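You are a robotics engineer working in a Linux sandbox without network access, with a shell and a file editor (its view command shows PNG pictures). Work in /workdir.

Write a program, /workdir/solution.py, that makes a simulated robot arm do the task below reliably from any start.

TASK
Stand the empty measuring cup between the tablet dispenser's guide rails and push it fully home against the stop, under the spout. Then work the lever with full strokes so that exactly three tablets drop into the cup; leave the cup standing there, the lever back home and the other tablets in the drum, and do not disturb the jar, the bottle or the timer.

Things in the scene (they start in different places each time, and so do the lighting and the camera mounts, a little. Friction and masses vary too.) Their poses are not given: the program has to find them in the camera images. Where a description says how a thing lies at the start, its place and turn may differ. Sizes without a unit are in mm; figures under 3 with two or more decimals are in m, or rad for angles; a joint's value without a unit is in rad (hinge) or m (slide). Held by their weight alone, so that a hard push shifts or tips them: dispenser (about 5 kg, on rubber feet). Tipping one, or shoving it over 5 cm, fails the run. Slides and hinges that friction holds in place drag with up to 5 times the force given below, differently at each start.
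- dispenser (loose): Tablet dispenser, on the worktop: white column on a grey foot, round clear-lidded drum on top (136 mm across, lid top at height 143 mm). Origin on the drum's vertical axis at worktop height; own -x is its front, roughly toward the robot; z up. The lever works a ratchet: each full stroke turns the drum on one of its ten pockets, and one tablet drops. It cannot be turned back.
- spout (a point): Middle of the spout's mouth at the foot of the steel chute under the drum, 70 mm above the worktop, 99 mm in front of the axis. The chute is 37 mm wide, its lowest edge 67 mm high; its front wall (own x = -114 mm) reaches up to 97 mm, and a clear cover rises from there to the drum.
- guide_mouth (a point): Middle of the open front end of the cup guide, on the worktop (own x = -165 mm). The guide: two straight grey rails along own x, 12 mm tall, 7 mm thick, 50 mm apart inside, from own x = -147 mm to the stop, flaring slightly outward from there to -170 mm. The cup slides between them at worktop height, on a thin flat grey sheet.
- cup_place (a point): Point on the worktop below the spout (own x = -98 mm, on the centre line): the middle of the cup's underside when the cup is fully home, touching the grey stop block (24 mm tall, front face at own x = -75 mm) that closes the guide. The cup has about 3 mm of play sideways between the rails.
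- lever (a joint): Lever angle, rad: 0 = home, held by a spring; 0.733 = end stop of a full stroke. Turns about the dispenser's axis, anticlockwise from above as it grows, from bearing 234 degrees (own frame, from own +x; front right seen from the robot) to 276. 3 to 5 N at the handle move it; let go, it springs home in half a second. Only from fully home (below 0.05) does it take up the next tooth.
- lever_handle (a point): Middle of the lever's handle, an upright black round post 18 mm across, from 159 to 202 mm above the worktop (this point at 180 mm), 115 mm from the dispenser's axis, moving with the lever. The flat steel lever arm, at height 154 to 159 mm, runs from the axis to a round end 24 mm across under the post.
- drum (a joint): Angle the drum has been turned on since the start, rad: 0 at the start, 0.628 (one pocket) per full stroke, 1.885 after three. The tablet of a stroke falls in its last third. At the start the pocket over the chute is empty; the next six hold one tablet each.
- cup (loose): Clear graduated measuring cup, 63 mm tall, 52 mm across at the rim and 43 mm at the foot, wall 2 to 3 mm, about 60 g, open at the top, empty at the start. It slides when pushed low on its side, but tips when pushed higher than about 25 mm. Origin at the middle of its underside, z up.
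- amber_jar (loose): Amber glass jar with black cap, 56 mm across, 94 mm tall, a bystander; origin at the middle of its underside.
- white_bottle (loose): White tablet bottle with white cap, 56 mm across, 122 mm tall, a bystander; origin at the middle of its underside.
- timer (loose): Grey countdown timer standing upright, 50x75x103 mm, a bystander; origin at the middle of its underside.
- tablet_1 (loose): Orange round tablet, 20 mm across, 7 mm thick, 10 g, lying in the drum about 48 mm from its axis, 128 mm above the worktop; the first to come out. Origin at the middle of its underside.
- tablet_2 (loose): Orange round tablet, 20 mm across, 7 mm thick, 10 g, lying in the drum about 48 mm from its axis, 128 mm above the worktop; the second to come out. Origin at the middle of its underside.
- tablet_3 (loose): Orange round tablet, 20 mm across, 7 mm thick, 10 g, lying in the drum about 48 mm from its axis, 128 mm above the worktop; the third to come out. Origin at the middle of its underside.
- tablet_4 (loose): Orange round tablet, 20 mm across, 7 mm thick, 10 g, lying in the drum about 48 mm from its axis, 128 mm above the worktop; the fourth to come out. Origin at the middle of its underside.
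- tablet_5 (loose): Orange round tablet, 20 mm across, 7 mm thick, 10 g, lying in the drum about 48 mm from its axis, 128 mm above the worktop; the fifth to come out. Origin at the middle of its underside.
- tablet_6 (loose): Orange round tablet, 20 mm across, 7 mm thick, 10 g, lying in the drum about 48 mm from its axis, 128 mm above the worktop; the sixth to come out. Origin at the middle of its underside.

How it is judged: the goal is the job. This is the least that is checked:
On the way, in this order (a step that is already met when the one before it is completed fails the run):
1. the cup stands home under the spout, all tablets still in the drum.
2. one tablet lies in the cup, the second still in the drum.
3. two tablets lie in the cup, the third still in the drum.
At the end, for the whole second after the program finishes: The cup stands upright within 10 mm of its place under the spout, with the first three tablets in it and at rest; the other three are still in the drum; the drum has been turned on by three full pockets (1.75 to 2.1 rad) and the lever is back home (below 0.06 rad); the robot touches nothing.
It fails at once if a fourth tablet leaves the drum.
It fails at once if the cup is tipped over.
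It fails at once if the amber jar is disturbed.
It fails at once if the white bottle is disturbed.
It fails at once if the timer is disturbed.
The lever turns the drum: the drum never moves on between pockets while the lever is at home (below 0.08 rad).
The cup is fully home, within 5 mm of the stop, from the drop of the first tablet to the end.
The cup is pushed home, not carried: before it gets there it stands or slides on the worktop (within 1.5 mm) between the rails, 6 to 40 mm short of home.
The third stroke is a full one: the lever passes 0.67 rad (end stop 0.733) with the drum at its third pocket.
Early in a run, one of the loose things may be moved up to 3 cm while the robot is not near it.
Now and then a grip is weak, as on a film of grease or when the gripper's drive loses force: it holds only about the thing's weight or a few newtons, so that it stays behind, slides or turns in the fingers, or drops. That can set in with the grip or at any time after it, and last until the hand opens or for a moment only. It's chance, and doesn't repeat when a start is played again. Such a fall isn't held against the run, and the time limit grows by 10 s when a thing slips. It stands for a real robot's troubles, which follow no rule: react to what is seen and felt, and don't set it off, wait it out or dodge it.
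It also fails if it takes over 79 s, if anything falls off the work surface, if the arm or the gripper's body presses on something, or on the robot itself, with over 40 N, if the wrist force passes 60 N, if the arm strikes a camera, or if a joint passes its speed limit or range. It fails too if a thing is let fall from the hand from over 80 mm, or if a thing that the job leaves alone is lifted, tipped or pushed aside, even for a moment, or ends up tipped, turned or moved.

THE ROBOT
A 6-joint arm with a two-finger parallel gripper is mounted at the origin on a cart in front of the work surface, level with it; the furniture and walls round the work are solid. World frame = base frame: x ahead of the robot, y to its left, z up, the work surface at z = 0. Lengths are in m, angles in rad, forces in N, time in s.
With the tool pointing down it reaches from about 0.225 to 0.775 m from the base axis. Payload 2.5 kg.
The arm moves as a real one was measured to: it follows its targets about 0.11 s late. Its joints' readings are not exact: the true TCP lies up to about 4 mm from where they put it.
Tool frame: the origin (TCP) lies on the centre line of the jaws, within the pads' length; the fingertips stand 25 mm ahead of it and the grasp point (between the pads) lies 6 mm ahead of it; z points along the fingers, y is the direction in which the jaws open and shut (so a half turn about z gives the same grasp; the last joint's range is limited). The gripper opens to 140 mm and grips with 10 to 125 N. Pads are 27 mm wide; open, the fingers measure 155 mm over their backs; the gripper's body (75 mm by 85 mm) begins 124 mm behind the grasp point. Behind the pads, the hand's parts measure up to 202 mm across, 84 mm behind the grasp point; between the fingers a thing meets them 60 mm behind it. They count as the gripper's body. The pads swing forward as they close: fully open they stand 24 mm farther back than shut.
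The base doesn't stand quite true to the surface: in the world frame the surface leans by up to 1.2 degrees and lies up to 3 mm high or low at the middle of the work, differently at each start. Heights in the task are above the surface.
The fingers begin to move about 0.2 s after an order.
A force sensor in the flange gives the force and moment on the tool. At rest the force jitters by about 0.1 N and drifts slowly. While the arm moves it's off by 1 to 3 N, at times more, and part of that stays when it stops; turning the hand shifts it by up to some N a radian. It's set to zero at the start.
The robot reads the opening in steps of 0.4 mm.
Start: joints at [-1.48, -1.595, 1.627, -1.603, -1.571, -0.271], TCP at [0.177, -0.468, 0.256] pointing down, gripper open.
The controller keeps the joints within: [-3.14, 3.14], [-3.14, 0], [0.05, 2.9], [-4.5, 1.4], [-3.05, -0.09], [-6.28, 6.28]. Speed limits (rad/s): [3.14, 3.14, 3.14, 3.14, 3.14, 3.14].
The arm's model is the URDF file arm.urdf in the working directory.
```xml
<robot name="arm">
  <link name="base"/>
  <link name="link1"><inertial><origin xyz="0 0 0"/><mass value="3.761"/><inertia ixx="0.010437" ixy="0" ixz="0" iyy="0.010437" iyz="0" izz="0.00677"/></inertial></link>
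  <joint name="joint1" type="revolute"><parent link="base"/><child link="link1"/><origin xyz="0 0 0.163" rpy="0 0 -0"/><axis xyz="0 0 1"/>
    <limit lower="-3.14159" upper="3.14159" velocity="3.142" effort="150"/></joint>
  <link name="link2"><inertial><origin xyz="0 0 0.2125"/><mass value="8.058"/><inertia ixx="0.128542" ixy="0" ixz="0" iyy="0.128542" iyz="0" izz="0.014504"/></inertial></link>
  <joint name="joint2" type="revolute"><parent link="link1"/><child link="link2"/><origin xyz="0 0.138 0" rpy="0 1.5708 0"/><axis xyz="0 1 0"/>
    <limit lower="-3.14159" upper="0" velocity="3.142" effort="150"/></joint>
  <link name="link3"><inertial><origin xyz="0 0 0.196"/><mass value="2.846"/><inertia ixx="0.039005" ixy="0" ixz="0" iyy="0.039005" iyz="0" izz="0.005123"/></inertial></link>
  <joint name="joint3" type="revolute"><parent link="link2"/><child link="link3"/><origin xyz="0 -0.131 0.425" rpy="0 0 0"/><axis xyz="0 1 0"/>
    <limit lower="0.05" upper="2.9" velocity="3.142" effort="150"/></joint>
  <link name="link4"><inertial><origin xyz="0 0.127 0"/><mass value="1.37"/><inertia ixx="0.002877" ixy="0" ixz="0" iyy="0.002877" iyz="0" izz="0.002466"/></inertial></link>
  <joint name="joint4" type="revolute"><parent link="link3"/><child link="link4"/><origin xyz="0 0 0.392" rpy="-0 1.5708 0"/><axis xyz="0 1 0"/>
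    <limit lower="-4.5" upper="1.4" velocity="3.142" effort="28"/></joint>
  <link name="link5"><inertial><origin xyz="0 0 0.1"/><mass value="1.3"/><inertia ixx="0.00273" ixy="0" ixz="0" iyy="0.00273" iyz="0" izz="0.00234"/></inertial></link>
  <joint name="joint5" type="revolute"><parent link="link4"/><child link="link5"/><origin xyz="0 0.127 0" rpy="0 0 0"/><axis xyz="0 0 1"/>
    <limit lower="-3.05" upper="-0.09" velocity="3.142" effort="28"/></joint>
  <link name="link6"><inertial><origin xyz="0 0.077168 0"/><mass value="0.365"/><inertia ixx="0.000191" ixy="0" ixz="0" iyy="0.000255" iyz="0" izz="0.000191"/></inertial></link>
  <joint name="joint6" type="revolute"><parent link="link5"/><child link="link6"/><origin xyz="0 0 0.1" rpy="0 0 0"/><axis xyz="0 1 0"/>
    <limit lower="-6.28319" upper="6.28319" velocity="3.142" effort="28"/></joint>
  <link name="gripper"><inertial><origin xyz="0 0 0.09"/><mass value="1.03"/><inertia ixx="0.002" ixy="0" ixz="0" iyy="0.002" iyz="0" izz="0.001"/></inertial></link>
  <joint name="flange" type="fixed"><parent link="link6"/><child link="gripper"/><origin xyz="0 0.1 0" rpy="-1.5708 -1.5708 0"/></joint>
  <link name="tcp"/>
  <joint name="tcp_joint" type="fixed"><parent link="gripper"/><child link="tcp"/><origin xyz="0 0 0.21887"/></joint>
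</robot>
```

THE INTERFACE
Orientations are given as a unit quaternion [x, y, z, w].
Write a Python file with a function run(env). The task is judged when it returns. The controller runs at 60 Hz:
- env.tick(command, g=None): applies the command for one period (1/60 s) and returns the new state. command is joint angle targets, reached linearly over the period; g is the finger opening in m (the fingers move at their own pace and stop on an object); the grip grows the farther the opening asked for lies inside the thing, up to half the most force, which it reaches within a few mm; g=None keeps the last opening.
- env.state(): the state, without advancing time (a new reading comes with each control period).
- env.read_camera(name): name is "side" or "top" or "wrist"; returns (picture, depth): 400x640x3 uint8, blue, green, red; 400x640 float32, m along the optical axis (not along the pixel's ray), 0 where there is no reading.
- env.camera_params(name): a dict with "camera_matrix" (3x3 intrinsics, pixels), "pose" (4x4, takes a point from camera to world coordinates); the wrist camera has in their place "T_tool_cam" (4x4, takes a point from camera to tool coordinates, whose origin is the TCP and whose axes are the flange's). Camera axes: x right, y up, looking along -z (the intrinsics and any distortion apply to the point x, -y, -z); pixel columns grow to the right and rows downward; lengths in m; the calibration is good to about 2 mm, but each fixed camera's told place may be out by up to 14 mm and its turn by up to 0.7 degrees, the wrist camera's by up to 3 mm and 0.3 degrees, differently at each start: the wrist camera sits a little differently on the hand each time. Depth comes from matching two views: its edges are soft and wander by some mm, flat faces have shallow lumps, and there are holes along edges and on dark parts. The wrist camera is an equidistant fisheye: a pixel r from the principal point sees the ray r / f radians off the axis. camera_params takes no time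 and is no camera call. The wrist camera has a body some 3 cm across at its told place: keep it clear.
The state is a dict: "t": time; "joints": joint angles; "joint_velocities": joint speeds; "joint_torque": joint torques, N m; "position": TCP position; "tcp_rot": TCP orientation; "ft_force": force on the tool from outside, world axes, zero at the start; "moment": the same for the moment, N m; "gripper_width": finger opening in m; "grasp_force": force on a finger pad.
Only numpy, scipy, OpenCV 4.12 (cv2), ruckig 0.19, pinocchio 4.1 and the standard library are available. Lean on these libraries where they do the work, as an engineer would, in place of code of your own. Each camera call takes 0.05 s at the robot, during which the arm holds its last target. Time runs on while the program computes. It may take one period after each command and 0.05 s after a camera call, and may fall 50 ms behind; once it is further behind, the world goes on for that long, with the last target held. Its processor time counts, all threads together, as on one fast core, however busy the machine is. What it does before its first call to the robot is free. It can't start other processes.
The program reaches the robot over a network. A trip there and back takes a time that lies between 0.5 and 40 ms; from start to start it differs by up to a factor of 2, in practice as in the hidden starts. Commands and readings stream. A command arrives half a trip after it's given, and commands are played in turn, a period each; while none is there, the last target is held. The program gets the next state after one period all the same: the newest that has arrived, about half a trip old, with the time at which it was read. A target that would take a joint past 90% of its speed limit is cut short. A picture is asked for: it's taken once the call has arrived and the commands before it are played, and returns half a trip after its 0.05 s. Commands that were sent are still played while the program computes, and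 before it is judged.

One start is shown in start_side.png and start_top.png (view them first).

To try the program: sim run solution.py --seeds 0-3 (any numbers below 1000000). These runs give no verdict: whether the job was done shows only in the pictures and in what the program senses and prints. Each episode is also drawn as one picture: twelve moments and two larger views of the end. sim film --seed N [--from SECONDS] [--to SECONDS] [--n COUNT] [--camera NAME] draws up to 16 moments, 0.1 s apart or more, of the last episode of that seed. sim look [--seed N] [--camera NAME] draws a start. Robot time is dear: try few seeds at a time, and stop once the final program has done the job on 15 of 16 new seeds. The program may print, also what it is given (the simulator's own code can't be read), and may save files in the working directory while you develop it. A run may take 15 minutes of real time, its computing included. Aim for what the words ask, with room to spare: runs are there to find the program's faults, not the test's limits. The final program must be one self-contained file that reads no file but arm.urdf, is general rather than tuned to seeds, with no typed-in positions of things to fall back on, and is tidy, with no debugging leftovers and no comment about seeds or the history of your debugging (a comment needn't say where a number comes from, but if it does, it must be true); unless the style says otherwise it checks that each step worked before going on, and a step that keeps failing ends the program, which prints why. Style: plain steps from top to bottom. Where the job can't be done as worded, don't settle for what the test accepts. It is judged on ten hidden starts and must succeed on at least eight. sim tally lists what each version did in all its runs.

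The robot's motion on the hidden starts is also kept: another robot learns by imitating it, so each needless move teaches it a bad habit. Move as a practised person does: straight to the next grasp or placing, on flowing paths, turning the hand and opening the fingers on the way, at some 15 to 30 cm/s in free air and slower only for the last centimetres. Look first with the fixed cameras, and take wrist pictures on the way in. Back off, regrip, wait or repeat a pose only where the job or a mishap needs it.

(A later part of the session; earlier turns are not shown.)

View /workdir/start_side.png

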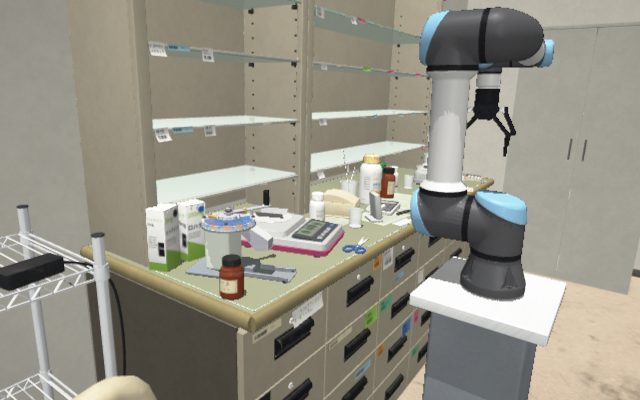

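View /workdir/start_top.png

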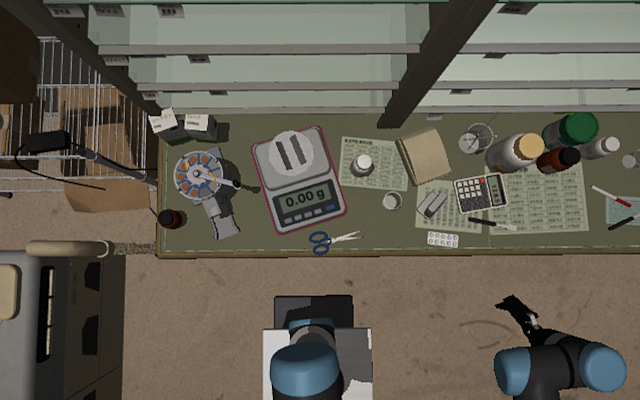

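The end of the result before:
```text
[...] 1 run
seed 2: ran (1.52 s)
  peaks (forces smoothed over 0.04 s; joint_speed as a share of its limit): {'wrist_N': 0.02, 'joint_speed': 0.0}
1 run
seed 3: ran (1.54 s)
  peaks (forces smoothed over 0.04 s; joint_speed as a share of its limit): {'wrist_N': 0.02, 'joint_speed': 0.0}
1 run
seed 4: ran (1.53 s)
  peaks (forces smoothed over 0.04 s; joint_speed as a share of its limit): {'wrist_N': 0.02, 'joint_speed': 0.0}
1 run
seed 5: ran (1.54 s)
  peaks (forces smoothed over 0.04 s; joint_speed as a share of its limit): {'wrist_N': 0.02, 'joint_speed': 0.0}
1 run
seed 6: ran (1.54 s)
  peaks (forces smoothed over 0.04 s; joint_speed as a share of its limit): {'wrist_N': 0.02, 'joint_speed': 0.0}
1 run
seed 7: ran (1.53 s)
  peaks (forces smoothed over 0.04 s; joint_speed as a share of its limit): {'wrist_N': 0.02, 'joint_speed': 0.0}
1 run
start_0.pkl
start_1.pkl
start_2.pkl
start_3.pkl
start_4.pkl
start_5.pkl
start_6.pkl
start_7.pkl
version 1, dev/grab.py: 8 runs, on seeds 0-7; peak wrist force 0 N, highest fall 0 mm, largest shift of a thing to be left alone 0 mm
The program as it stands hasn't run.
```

```bash
cd /workdir; cat > dev/common.py <<'E'
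import numpy as np, pickle, cv2
np.set_printoptions(precision=4,suppress=True,linewidth=160)
def cloud(dep,p):
    K=p['camera_matrix'];T=p['pose']
    v,u=np.mgrid[:400,:640]
    P=np.stack([(u-K[0,2])/K[0,0]*dep,-(v-K[1,2])/K[1,1]*dep,-dep],-1)
    return P@T[:3,:3].T+T[:3,3]
def load(n): return pickle.load(open(f'/workdir/data/start_{n}.pkl','rb'))
E
cat > dev/v1.py <<'E'
from common import *
rows=[]
for n in range(8):
    d=load(n); im,dep=d['top']; P=cloud(dep,d['top_p'])
    h=cv2.applyColorMap(np.clip((P[...,2]+.02)/.22*255,0,255).astype('u1'),cv2.COLORMAP_TURBO); h[dep==0]=0
    c=lambda a: cv2.resize(a[90:270,130:490],None,fx=2.5,fy=2.5,interpolation=cv2.INTER_CUBIC)
    rows.append(np.hstack([c(im),c(h)]))
cv2.imwrite('../pics/a.png',np.vstack(rows[:4]));cv2.imwrite('../pics/b.png',np.vstack(rows[4:]))
E
cd dev; python3 v1.py
```

View /workdir/pics/a.png

View /workdir/pics/b.png

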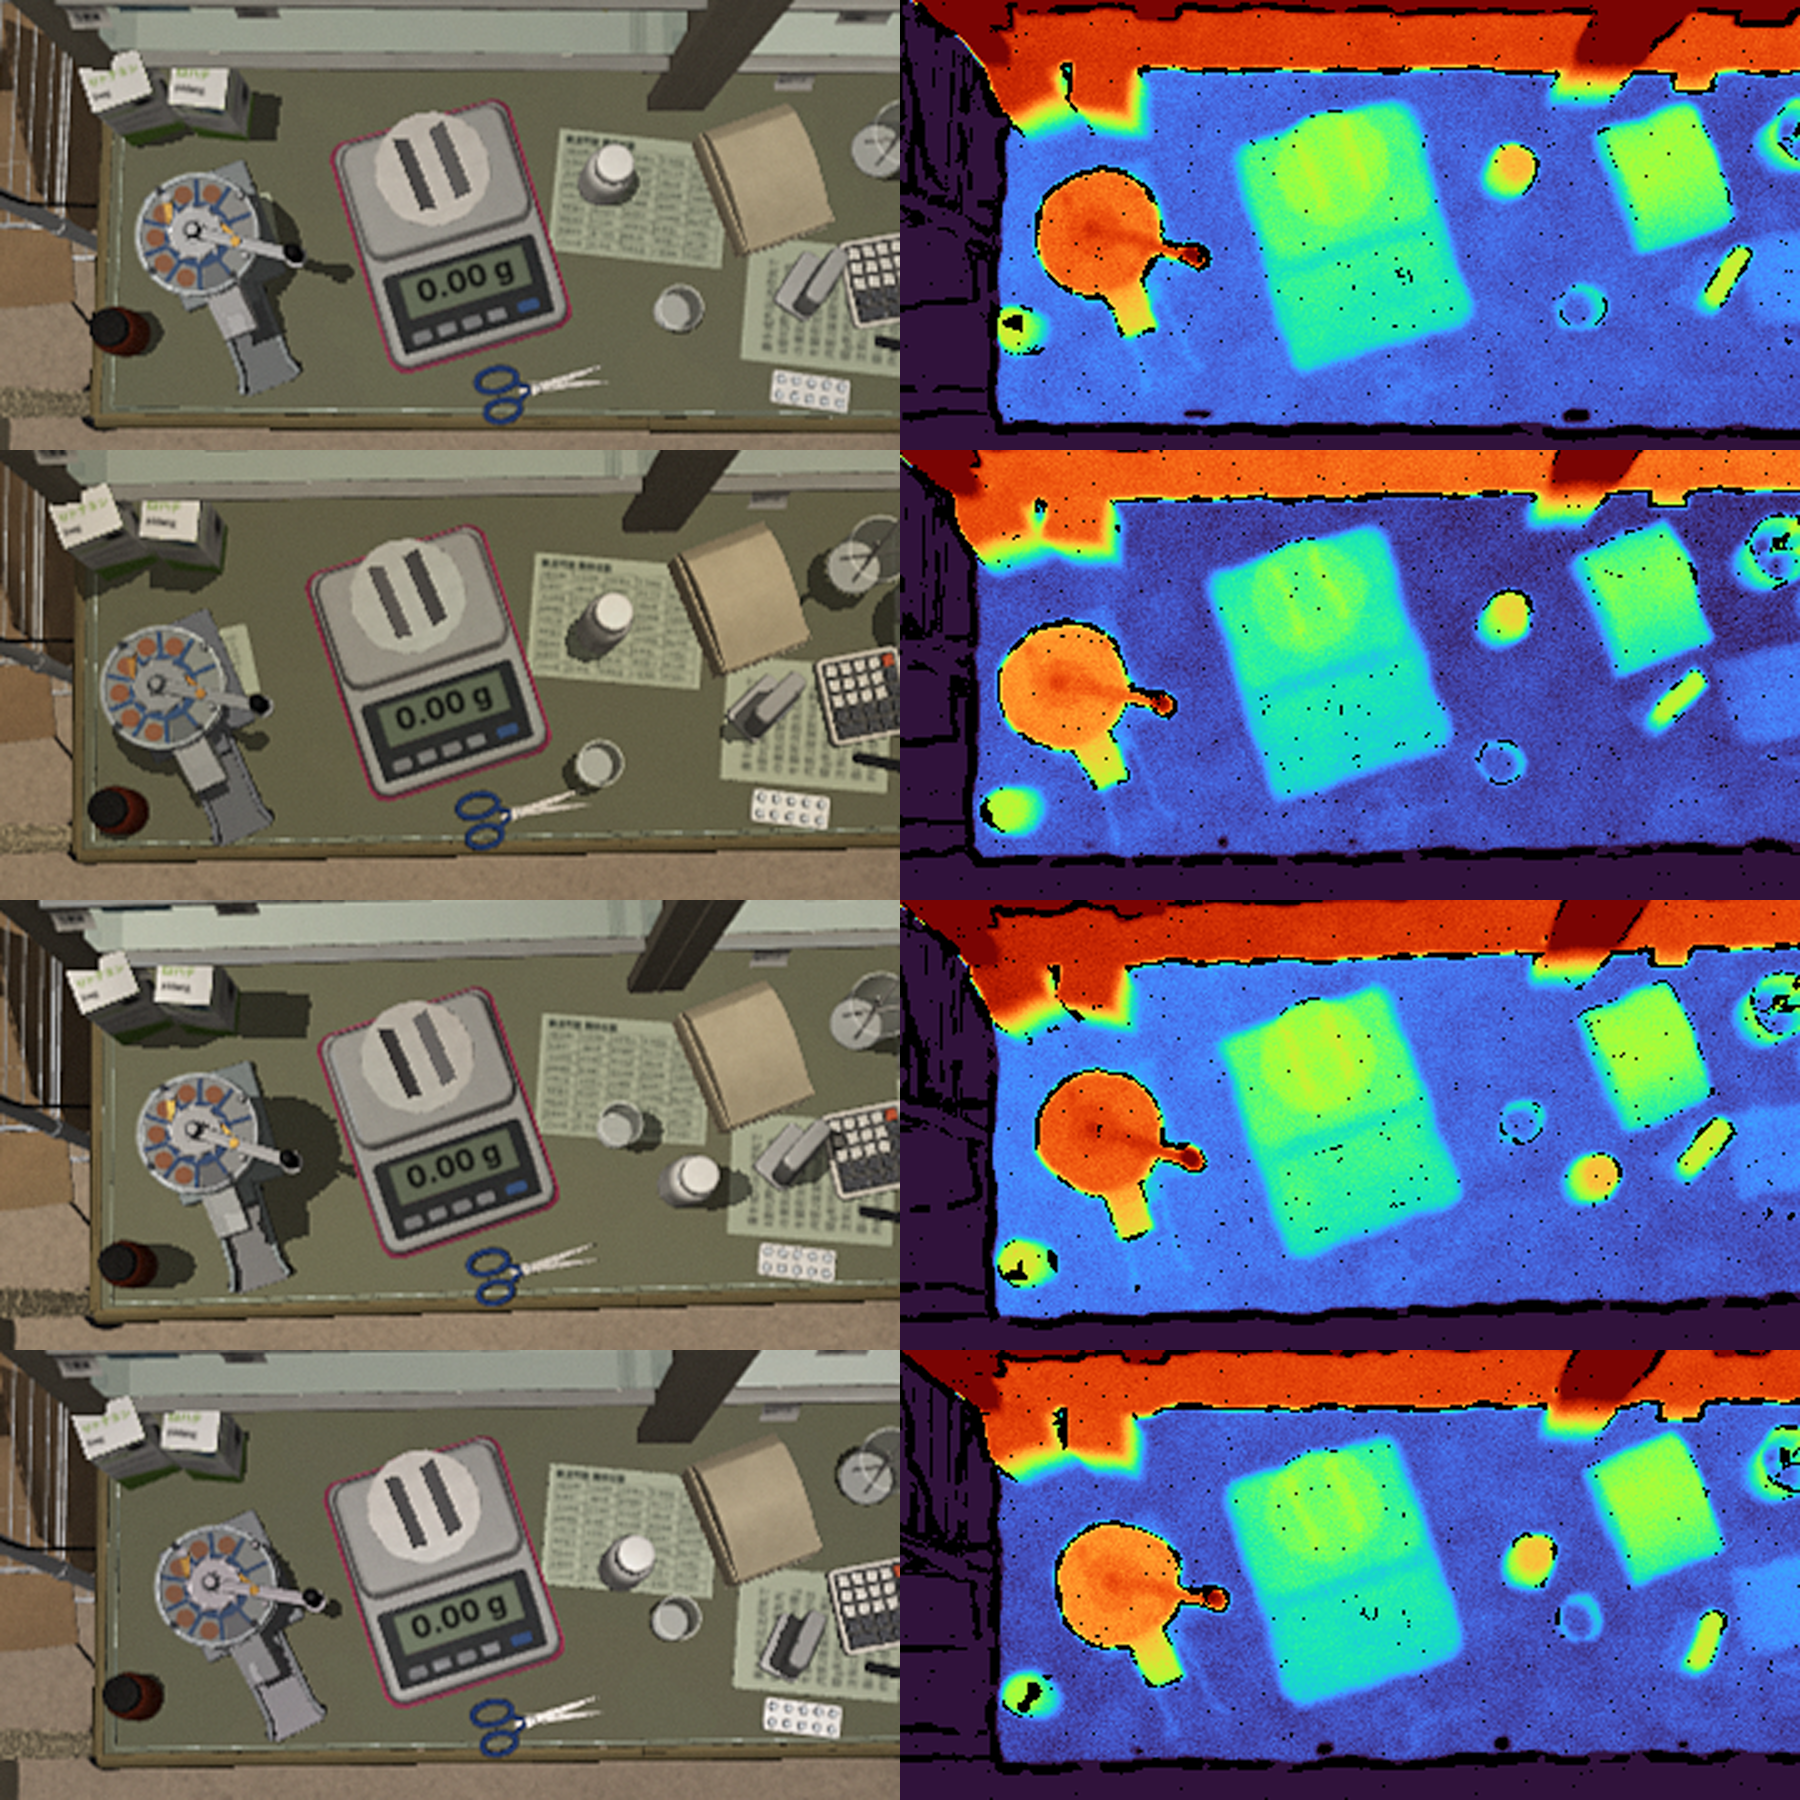

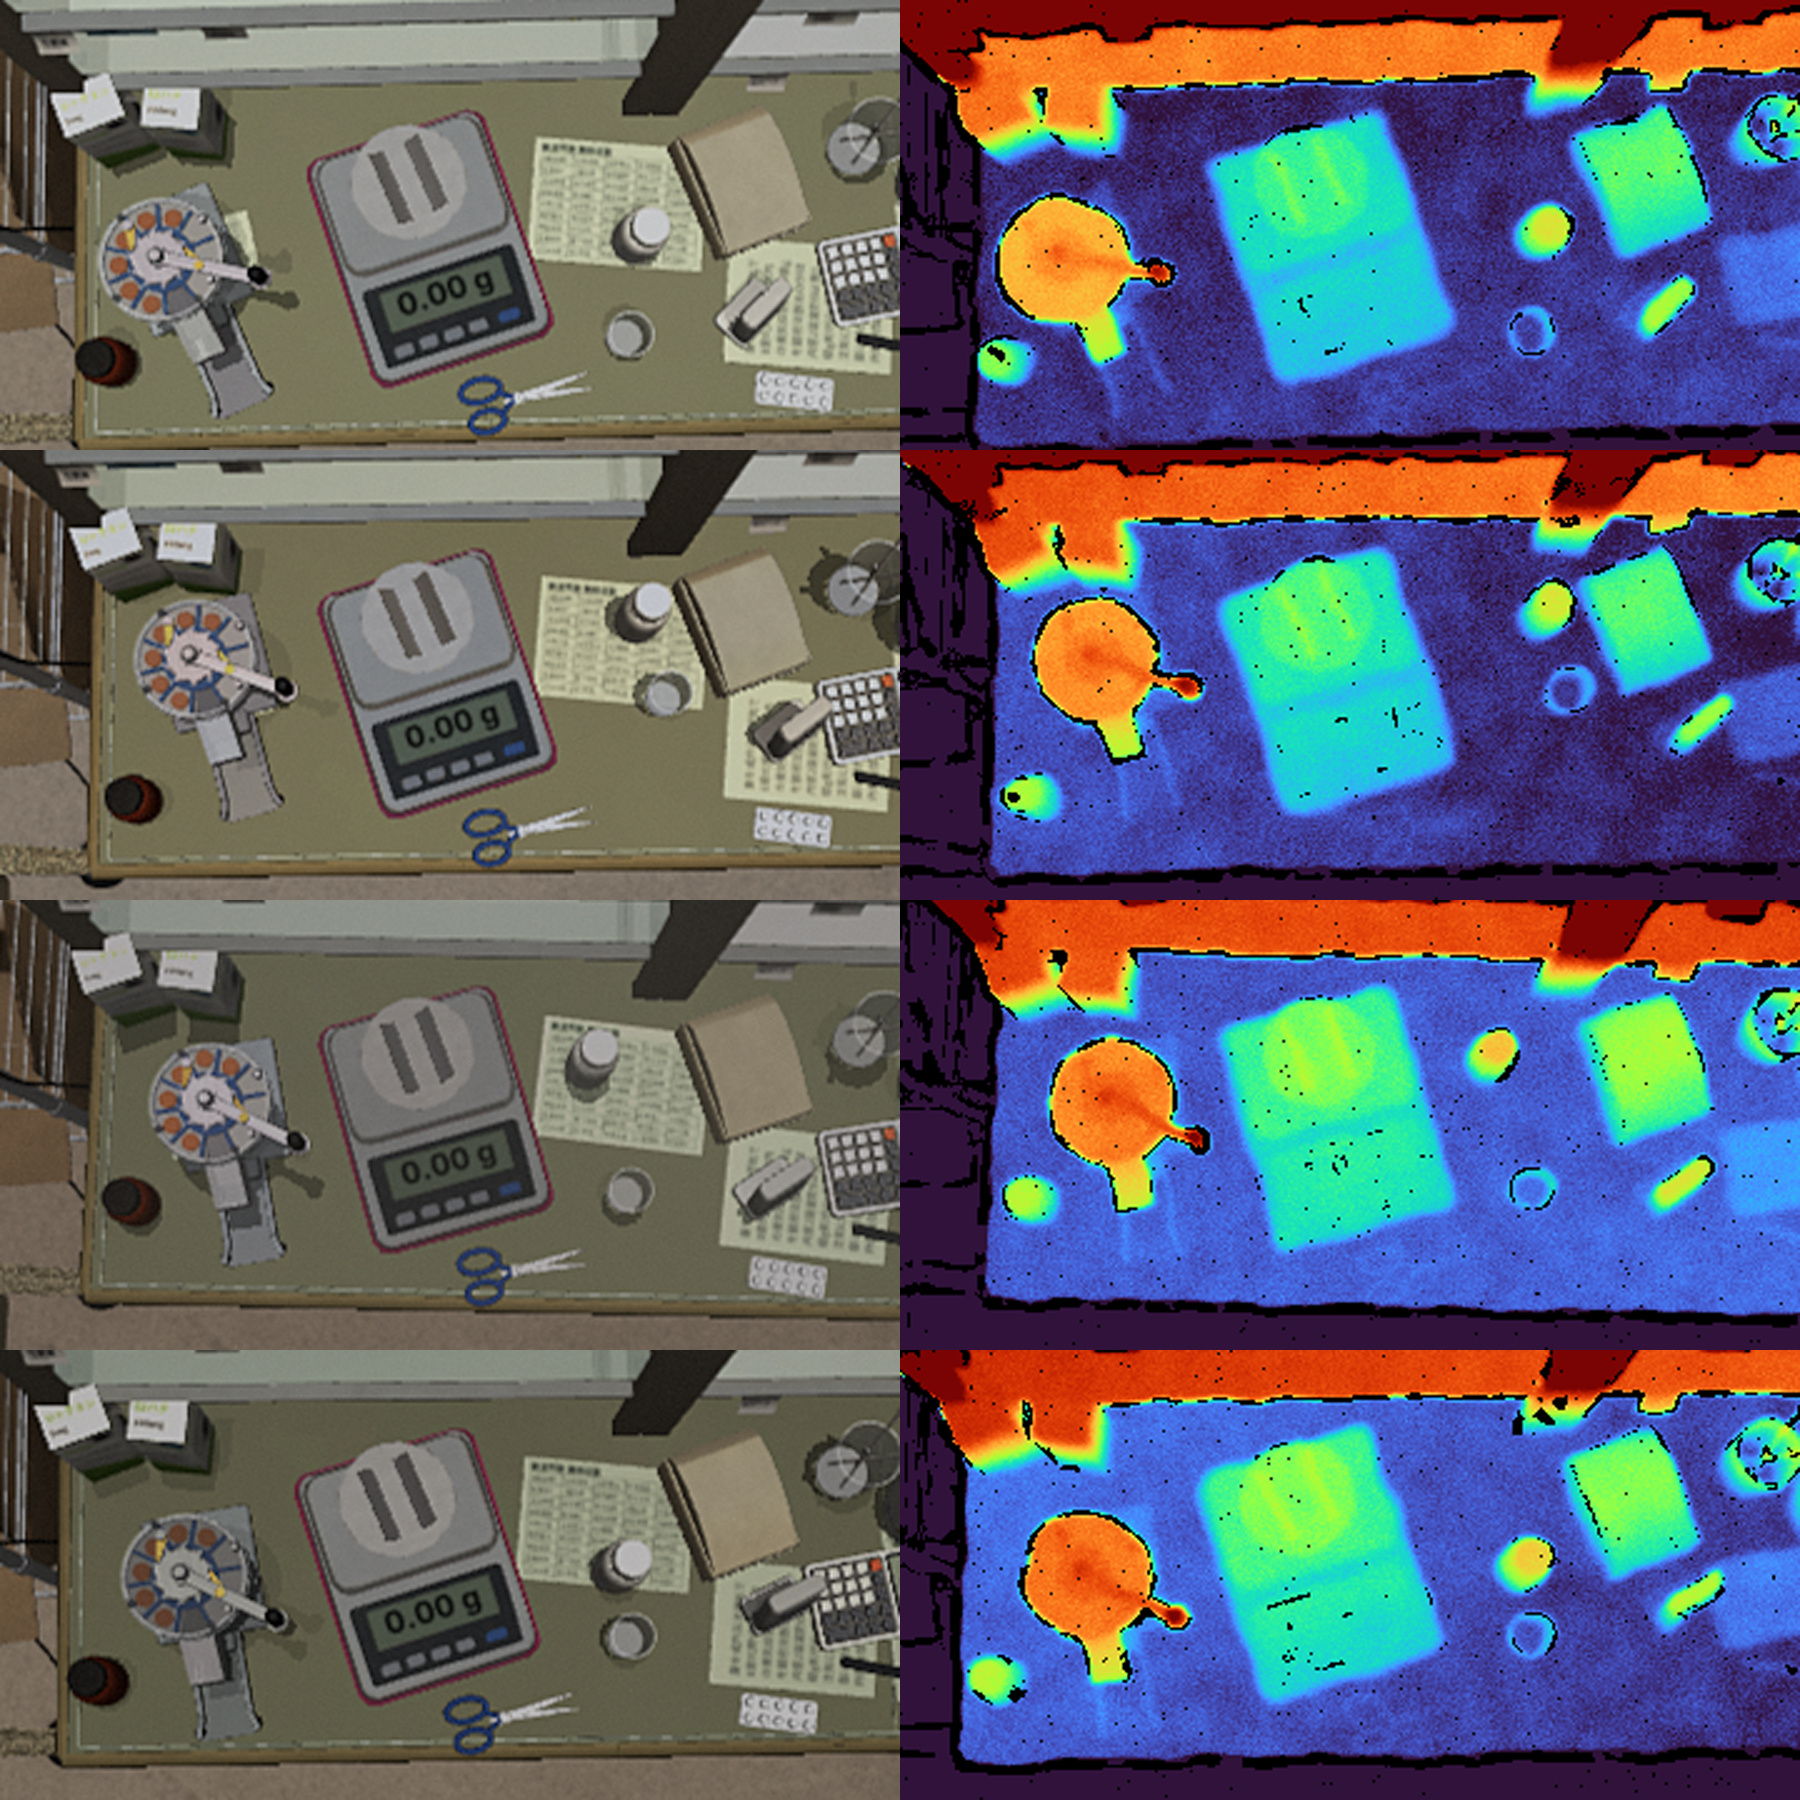

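```bash
cd /workdir/dev; cat > v2.py <<'E'
from common import *
d=load(0)
def draw(P,im,ok,ax,rng,res=0.001):
    (a0,a1),(b0,b1)=rng
    W=int((a1-a0)/res);H=int((b1-b0)/res)
    out=np.full((H,W,3),255,'u1')
    p=P[ok];c=im[ok]
    o=np.argsort(p[:,2]);p=p[o];c=c[o]
    a=ax(p)
    for (x,y),cc in zip(a,c):
        cv2.circle(out,(int((x-a0)/res),int(H-(y-b0)/res)),2,cc.tolist(),-1)
    for x in np.arange(np.ceil(a0*10)/10,a1,.1):
        cv2.line(out,(int((x-a0)/res),0),(int((x-a0)/res),H),(0,0,255),1);cv2.putText(out,f'{x:.1f}',(int((x-a0)/res),12),0,.45,(255,0,0),1)
    for y in np.arange(np.ceil(b0*10)/10,b1,.1):
        cv2.line(out,(0,int(H-(y-b0)/res)),(W,int(H-(y-b0)/res)),(0,0,255),1);cv2.putText(out,f'{y:.1f}',(0,int(H-(y-b0)/res)),0,.45,(255,0,0),1)
    return out
im,dep=d['top'];P=cloud(dep,d['top_p'])
A=draw(P,im,(dep>0)&(P[...,2]>-.1),lambda p:np.c_[-p[:,1],p[:,0]],((-.8,.8),(-.1,1.1)))
im2,dep2=d['side'];P2=cloud(dep2,d['side_p'])
PP=np.concatenate([P,P2]);II=np.concatenate([im,im2]);ok=np.concatenate([dep,dep2])>0
B=draw(PP,II,ok&(abs(PP[...,1])<.6),lambda p:np.c_[p[:,0],p[:,2]],((-.3,1.3),(-.1,.8)))
cv2.imwrite('../pics/a.png',np.vstack([A,B]))
cv2.imwrite('../pics/b.png',cv2.resize(im2[170:320,130:430],None,fx=5,fy=5,interpolation=cv2.INTER_CUBIC))
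E
python3 v2.py
```

View /workdir/pics/a.png

View /workdir/pics/b.png

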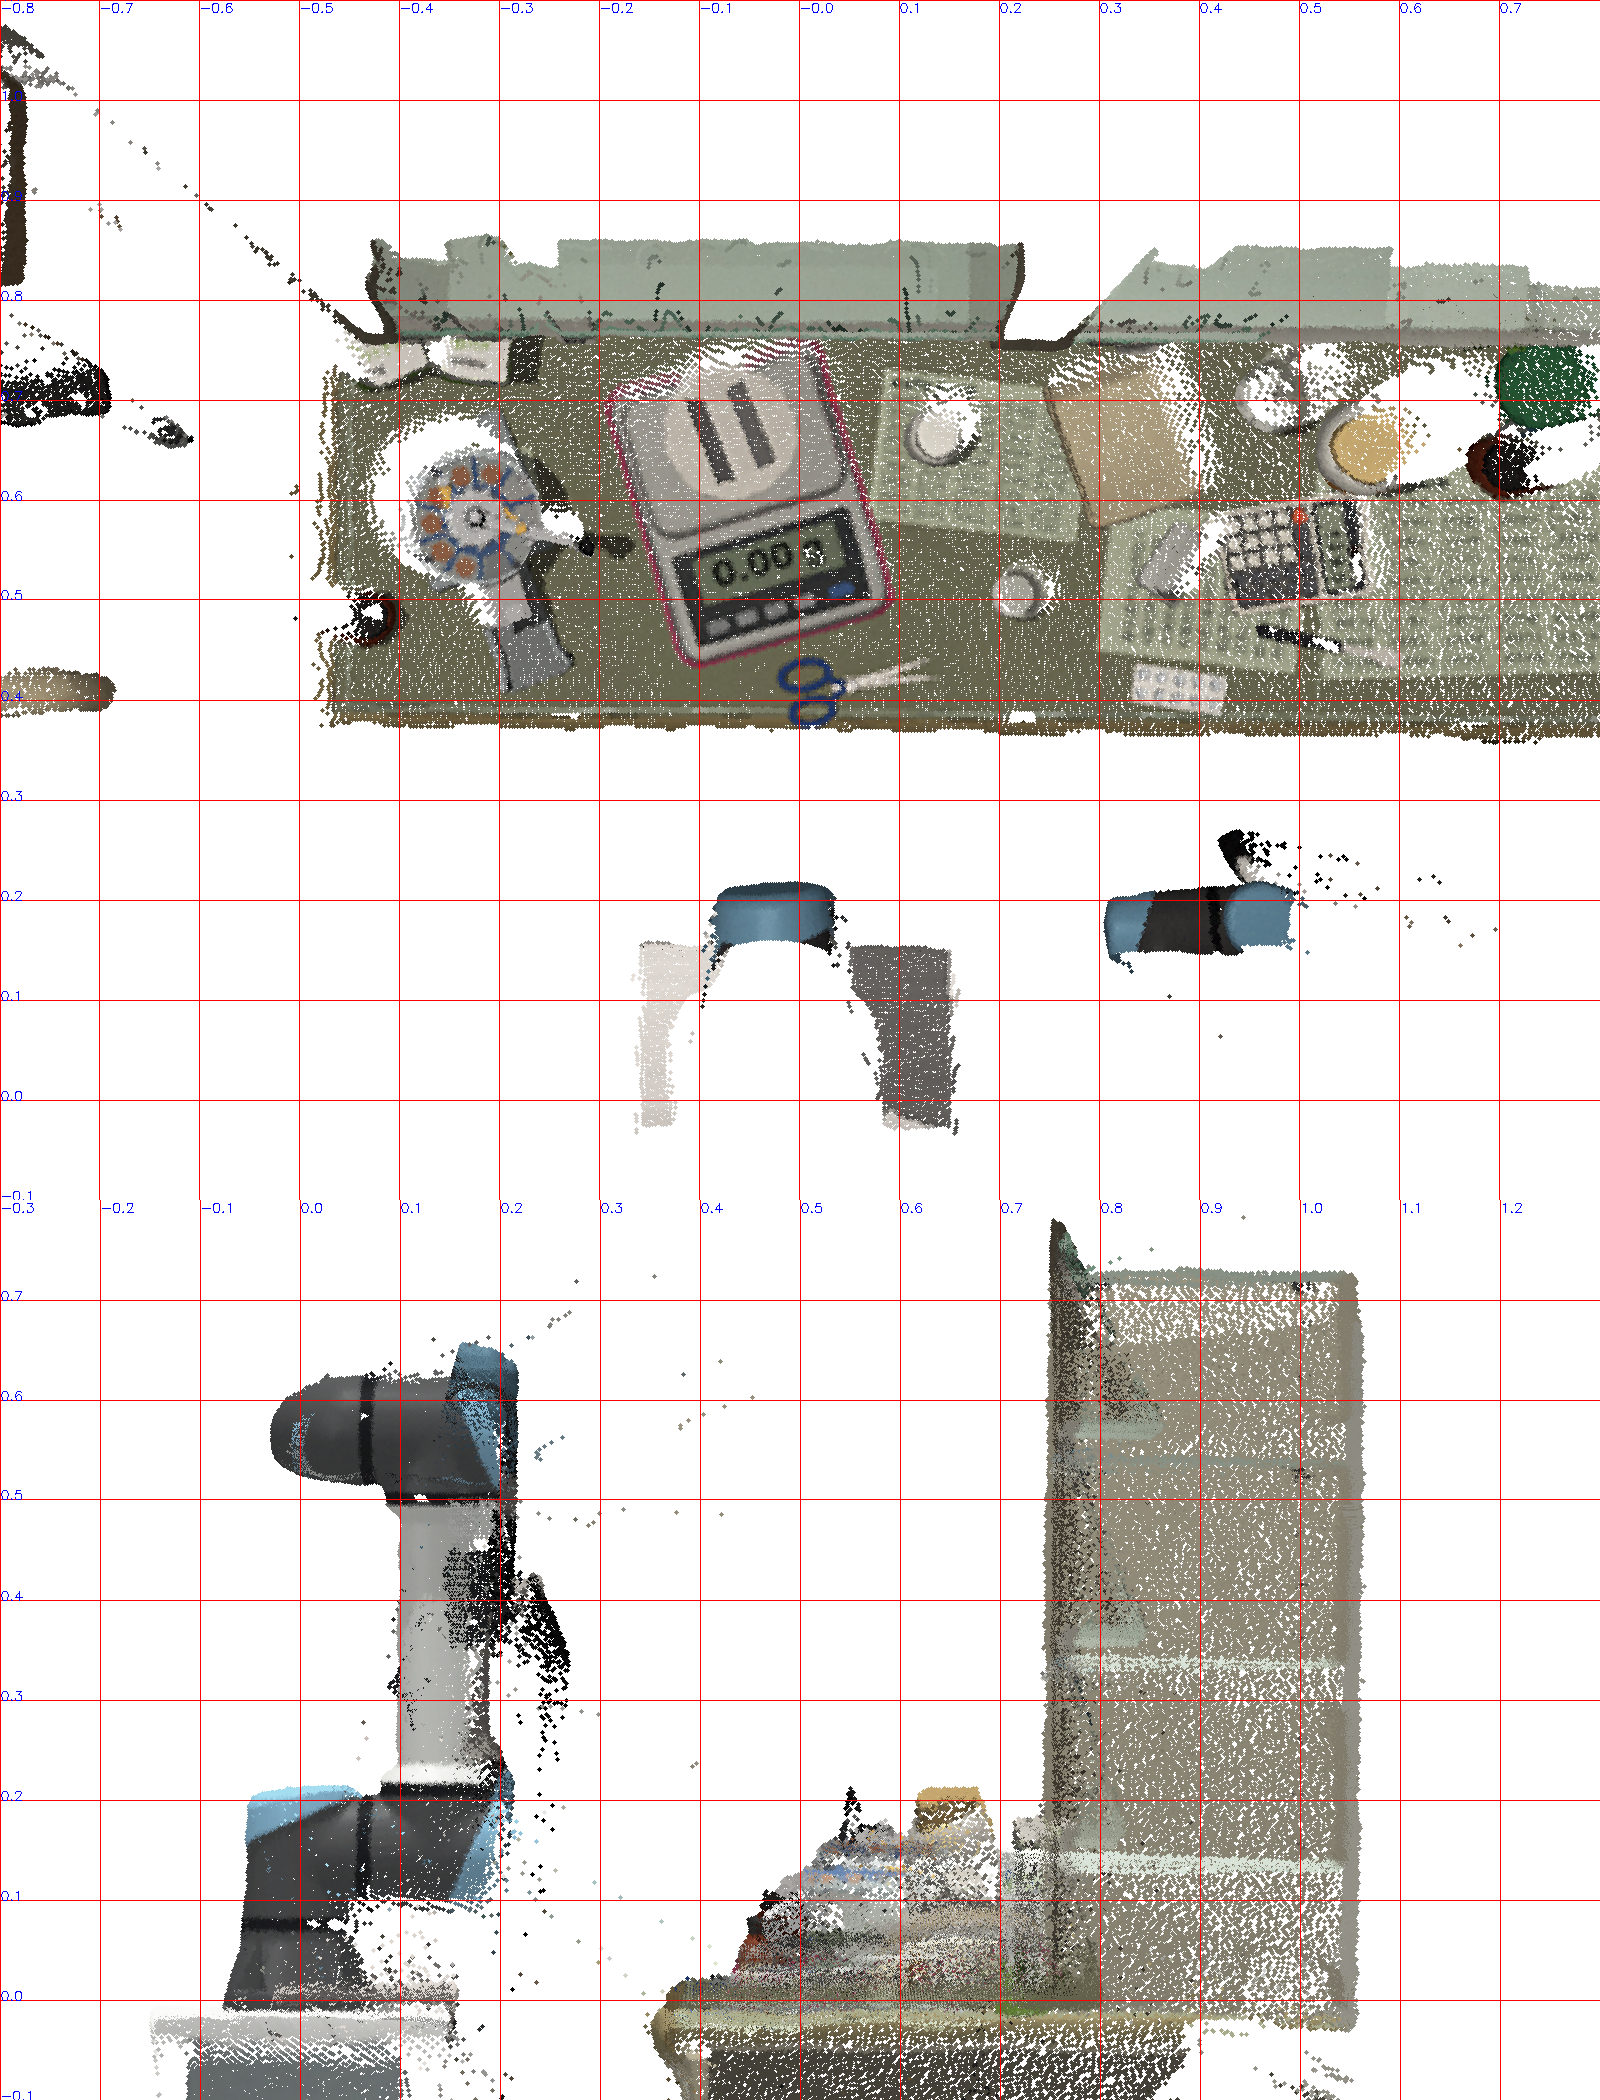

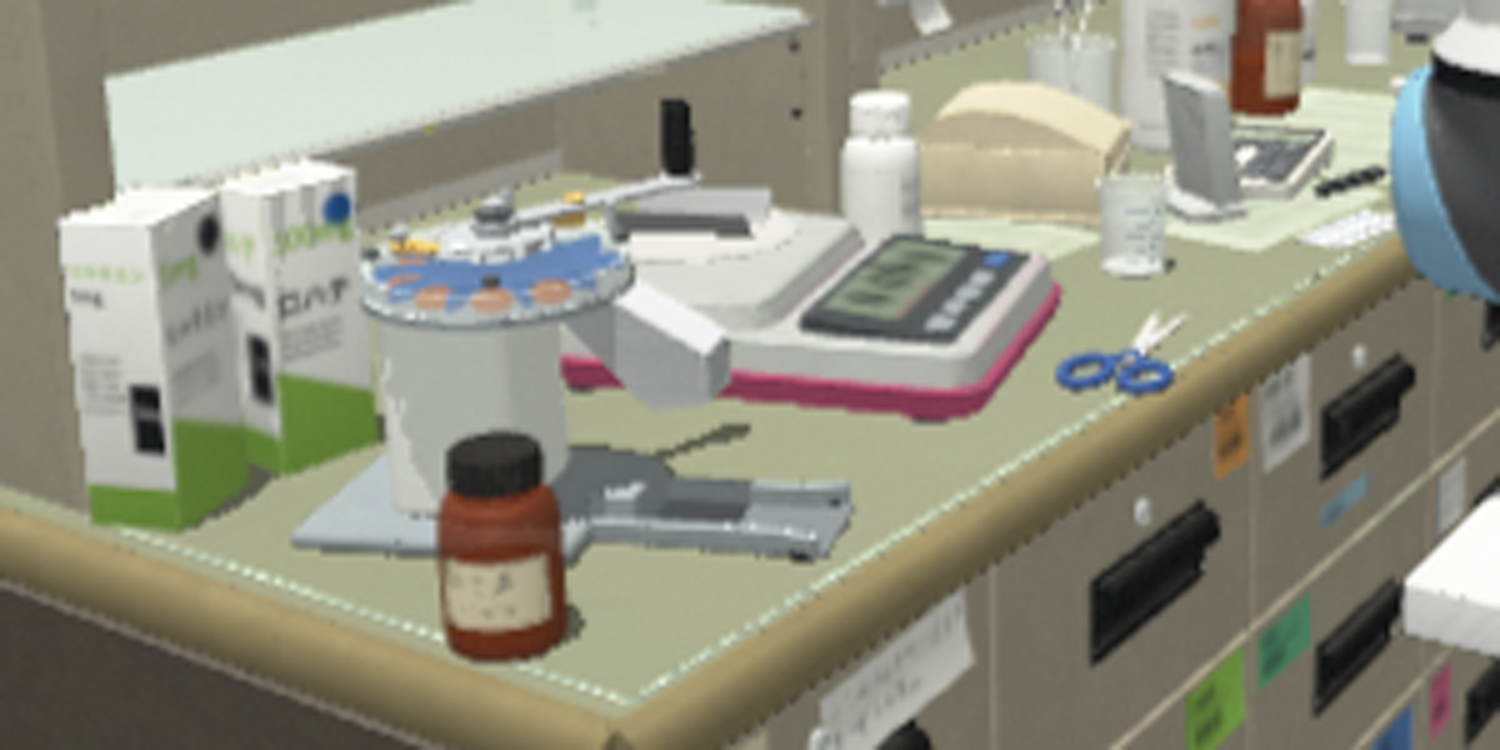

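```bash
cd /workdir; rm pics/look_*; for s in $(seq 8 39); do sim look --seed $s --camera top; done > /tmp/l.txt; python3 - <<'E'
import cv2,numpy as np
f=[l.split()[-1] for l in open('/tmp/l.txt')]
ims=[cv2.resize(cv2.imread(x)[105:265,145:475],None,fx=1.45,fy=1.45,interpolation=cv2.INTER_CUBIC) for x in f]
for i,m in enumerate(ims): cv2.putText(m,str(i+8),(5,20),0,.7,(0,255,255),2)
cv2.imwrite('pics/a.png',np.vstack([np.hstack(ims[i:i+4]) for i in range(0,32,4)]))
E
```

View /workdir/pics/a.png

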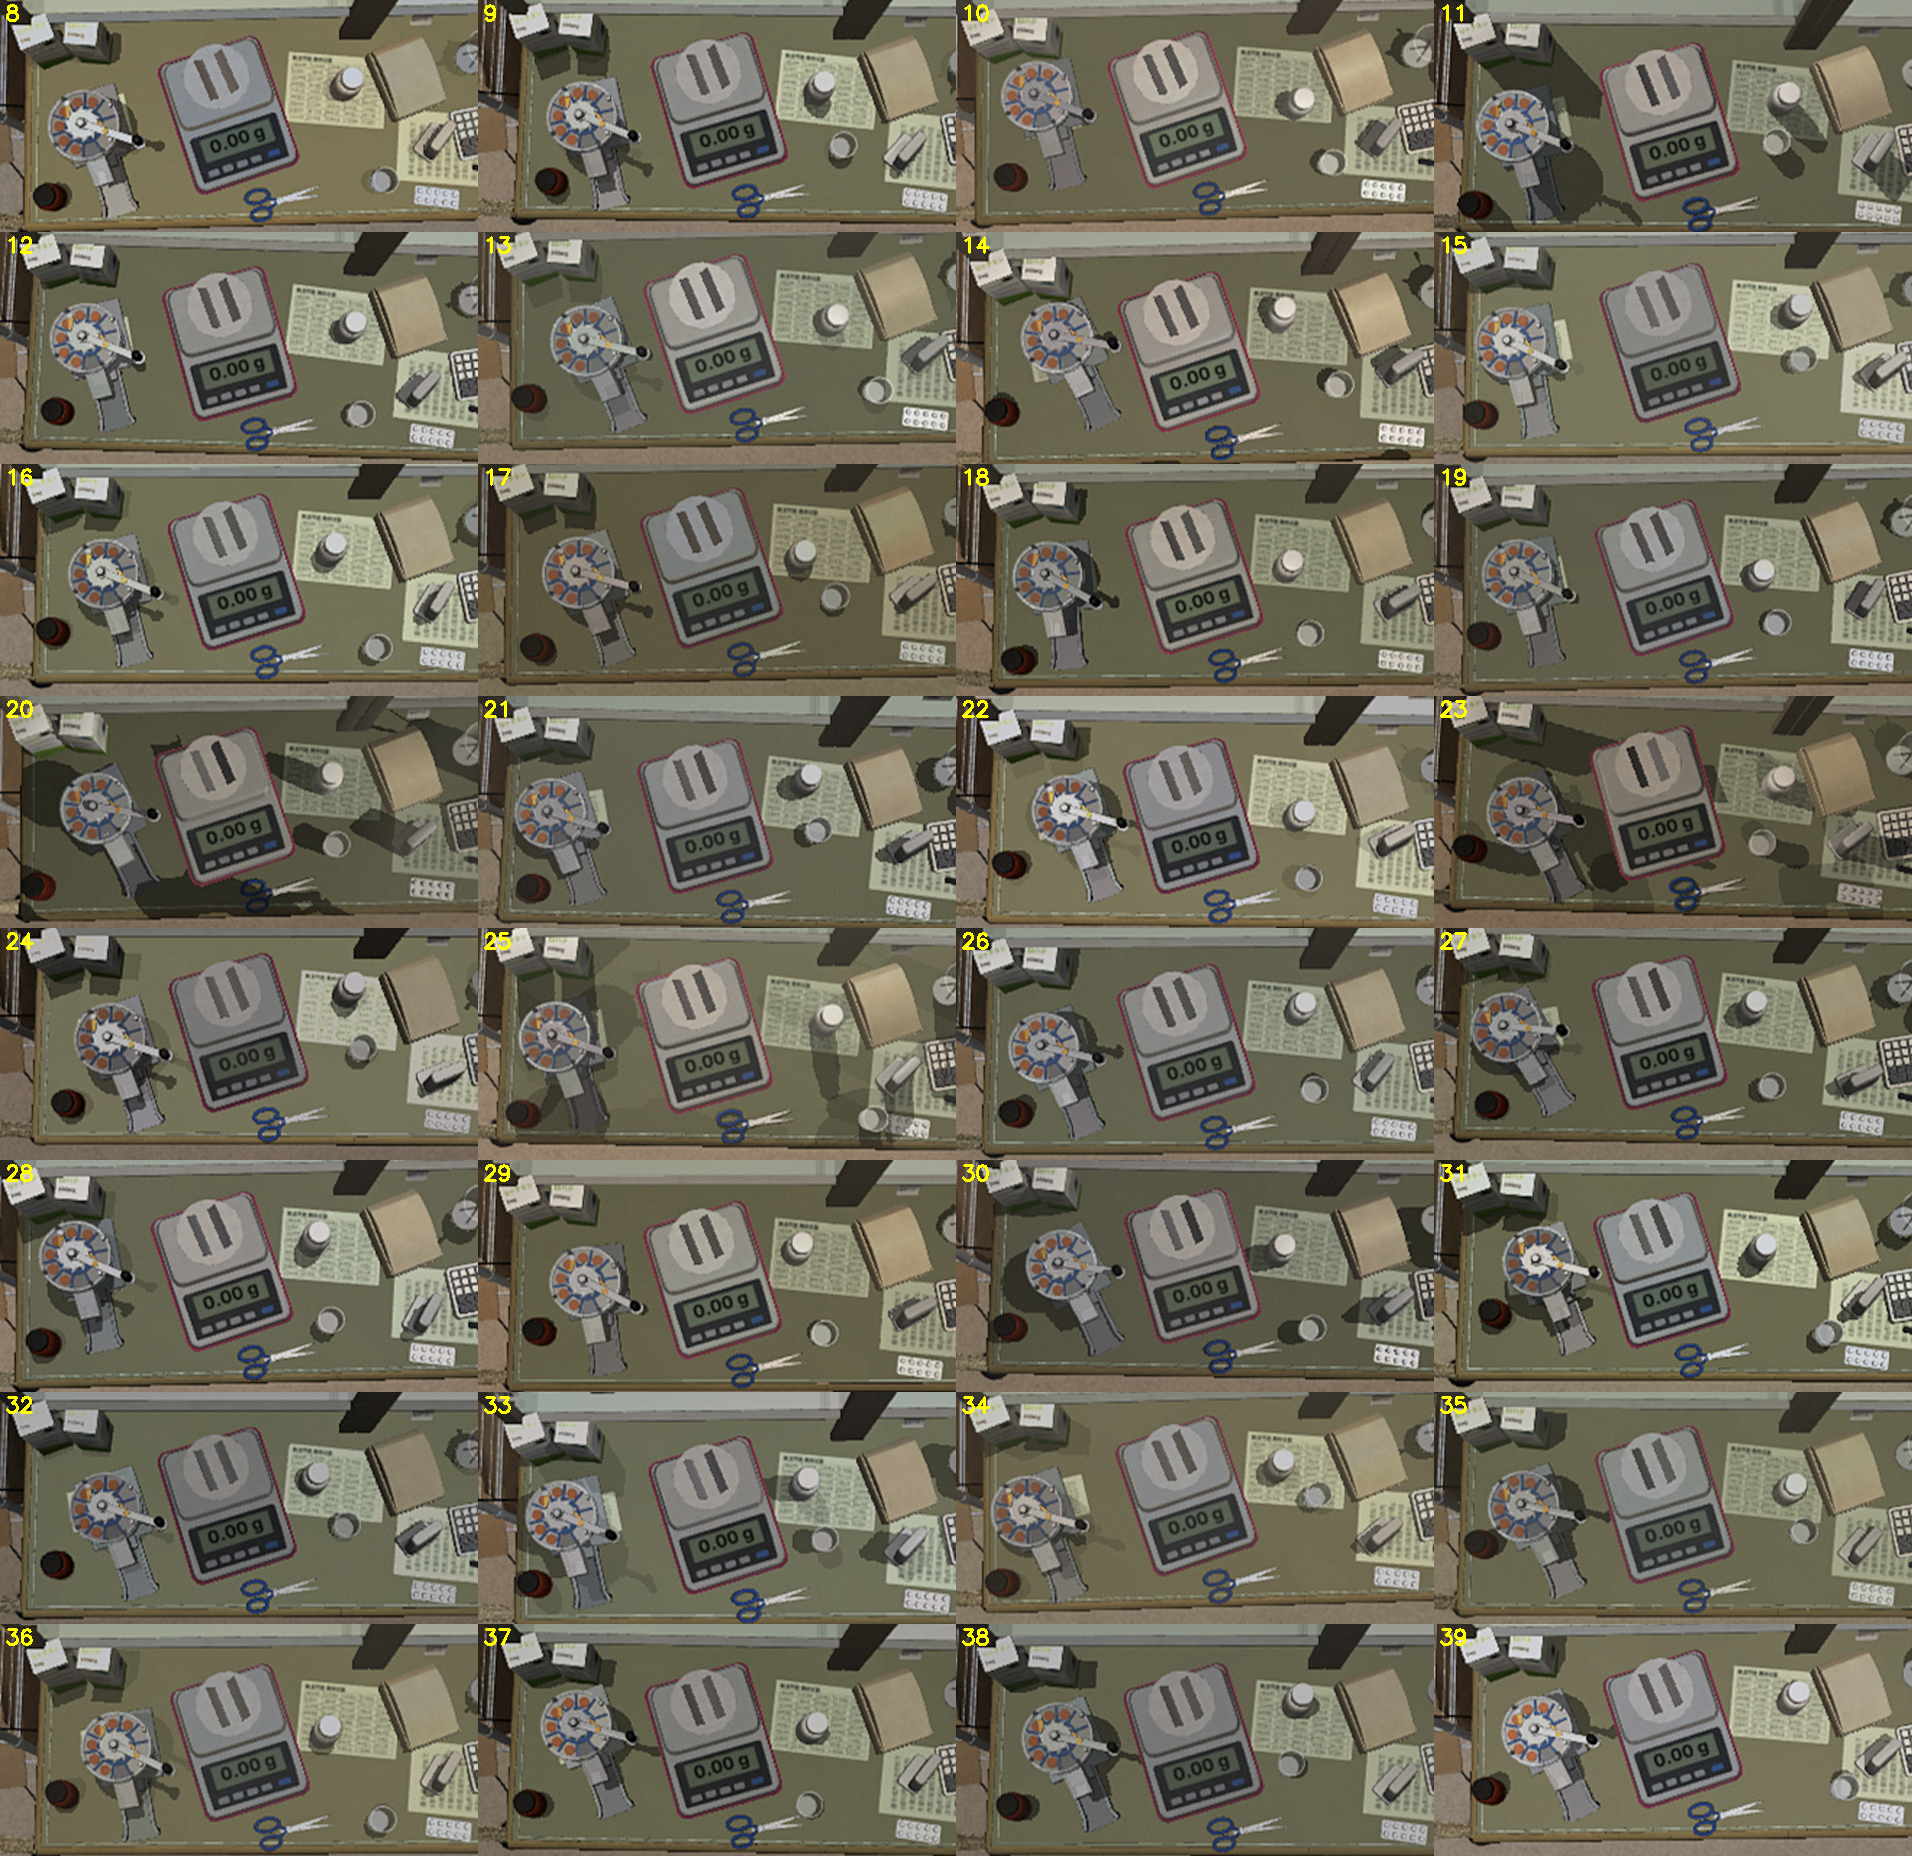

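```bash
cd /workdir/dev; cat > v3.py <<'E'
from common import *
cups={0:(680,308),1:(598,762-450),2:(620,1125-900),3:(675,1618-1350),4:(630,335),5:(665,692-450),6:(630,1190-900),7:(630,1635-1350)}
rows=[]
for n in range(8):
    d=load(n); u,v=cups[n]; u=int(u/2.5+130);v=int(v/2.5+90)
    r=[cv2.resize(d['top'][0][v-20:v+20,u-20:u+20],None,fx=5,fy=5,interpolation=0)]
    for k in('top','top2'):
        im,dep=d[k]; P=cloud(dep,d['top_p'])[v-20:v+20,u-20:u+20]; dd=dep[v-20:v+20,u-20:u+20]
        z=P[...,2]-np.median(P[...,2])
        h=cv2.applyColorMap(np.clip((z+.01)/.08*255,0,255).astype('u1'),cv2.COLORMAP_TURBO); h[dd==0]=0
        r.append(cv2.resize(h,None,fx=5,fy=5,interpolation=0))
    rows.append(np.vstack(r))
cv2.imwrite('../pics/a.png',np.hstack(rows))
E
python3 v3.py
```

View /workdir/pics/a.png

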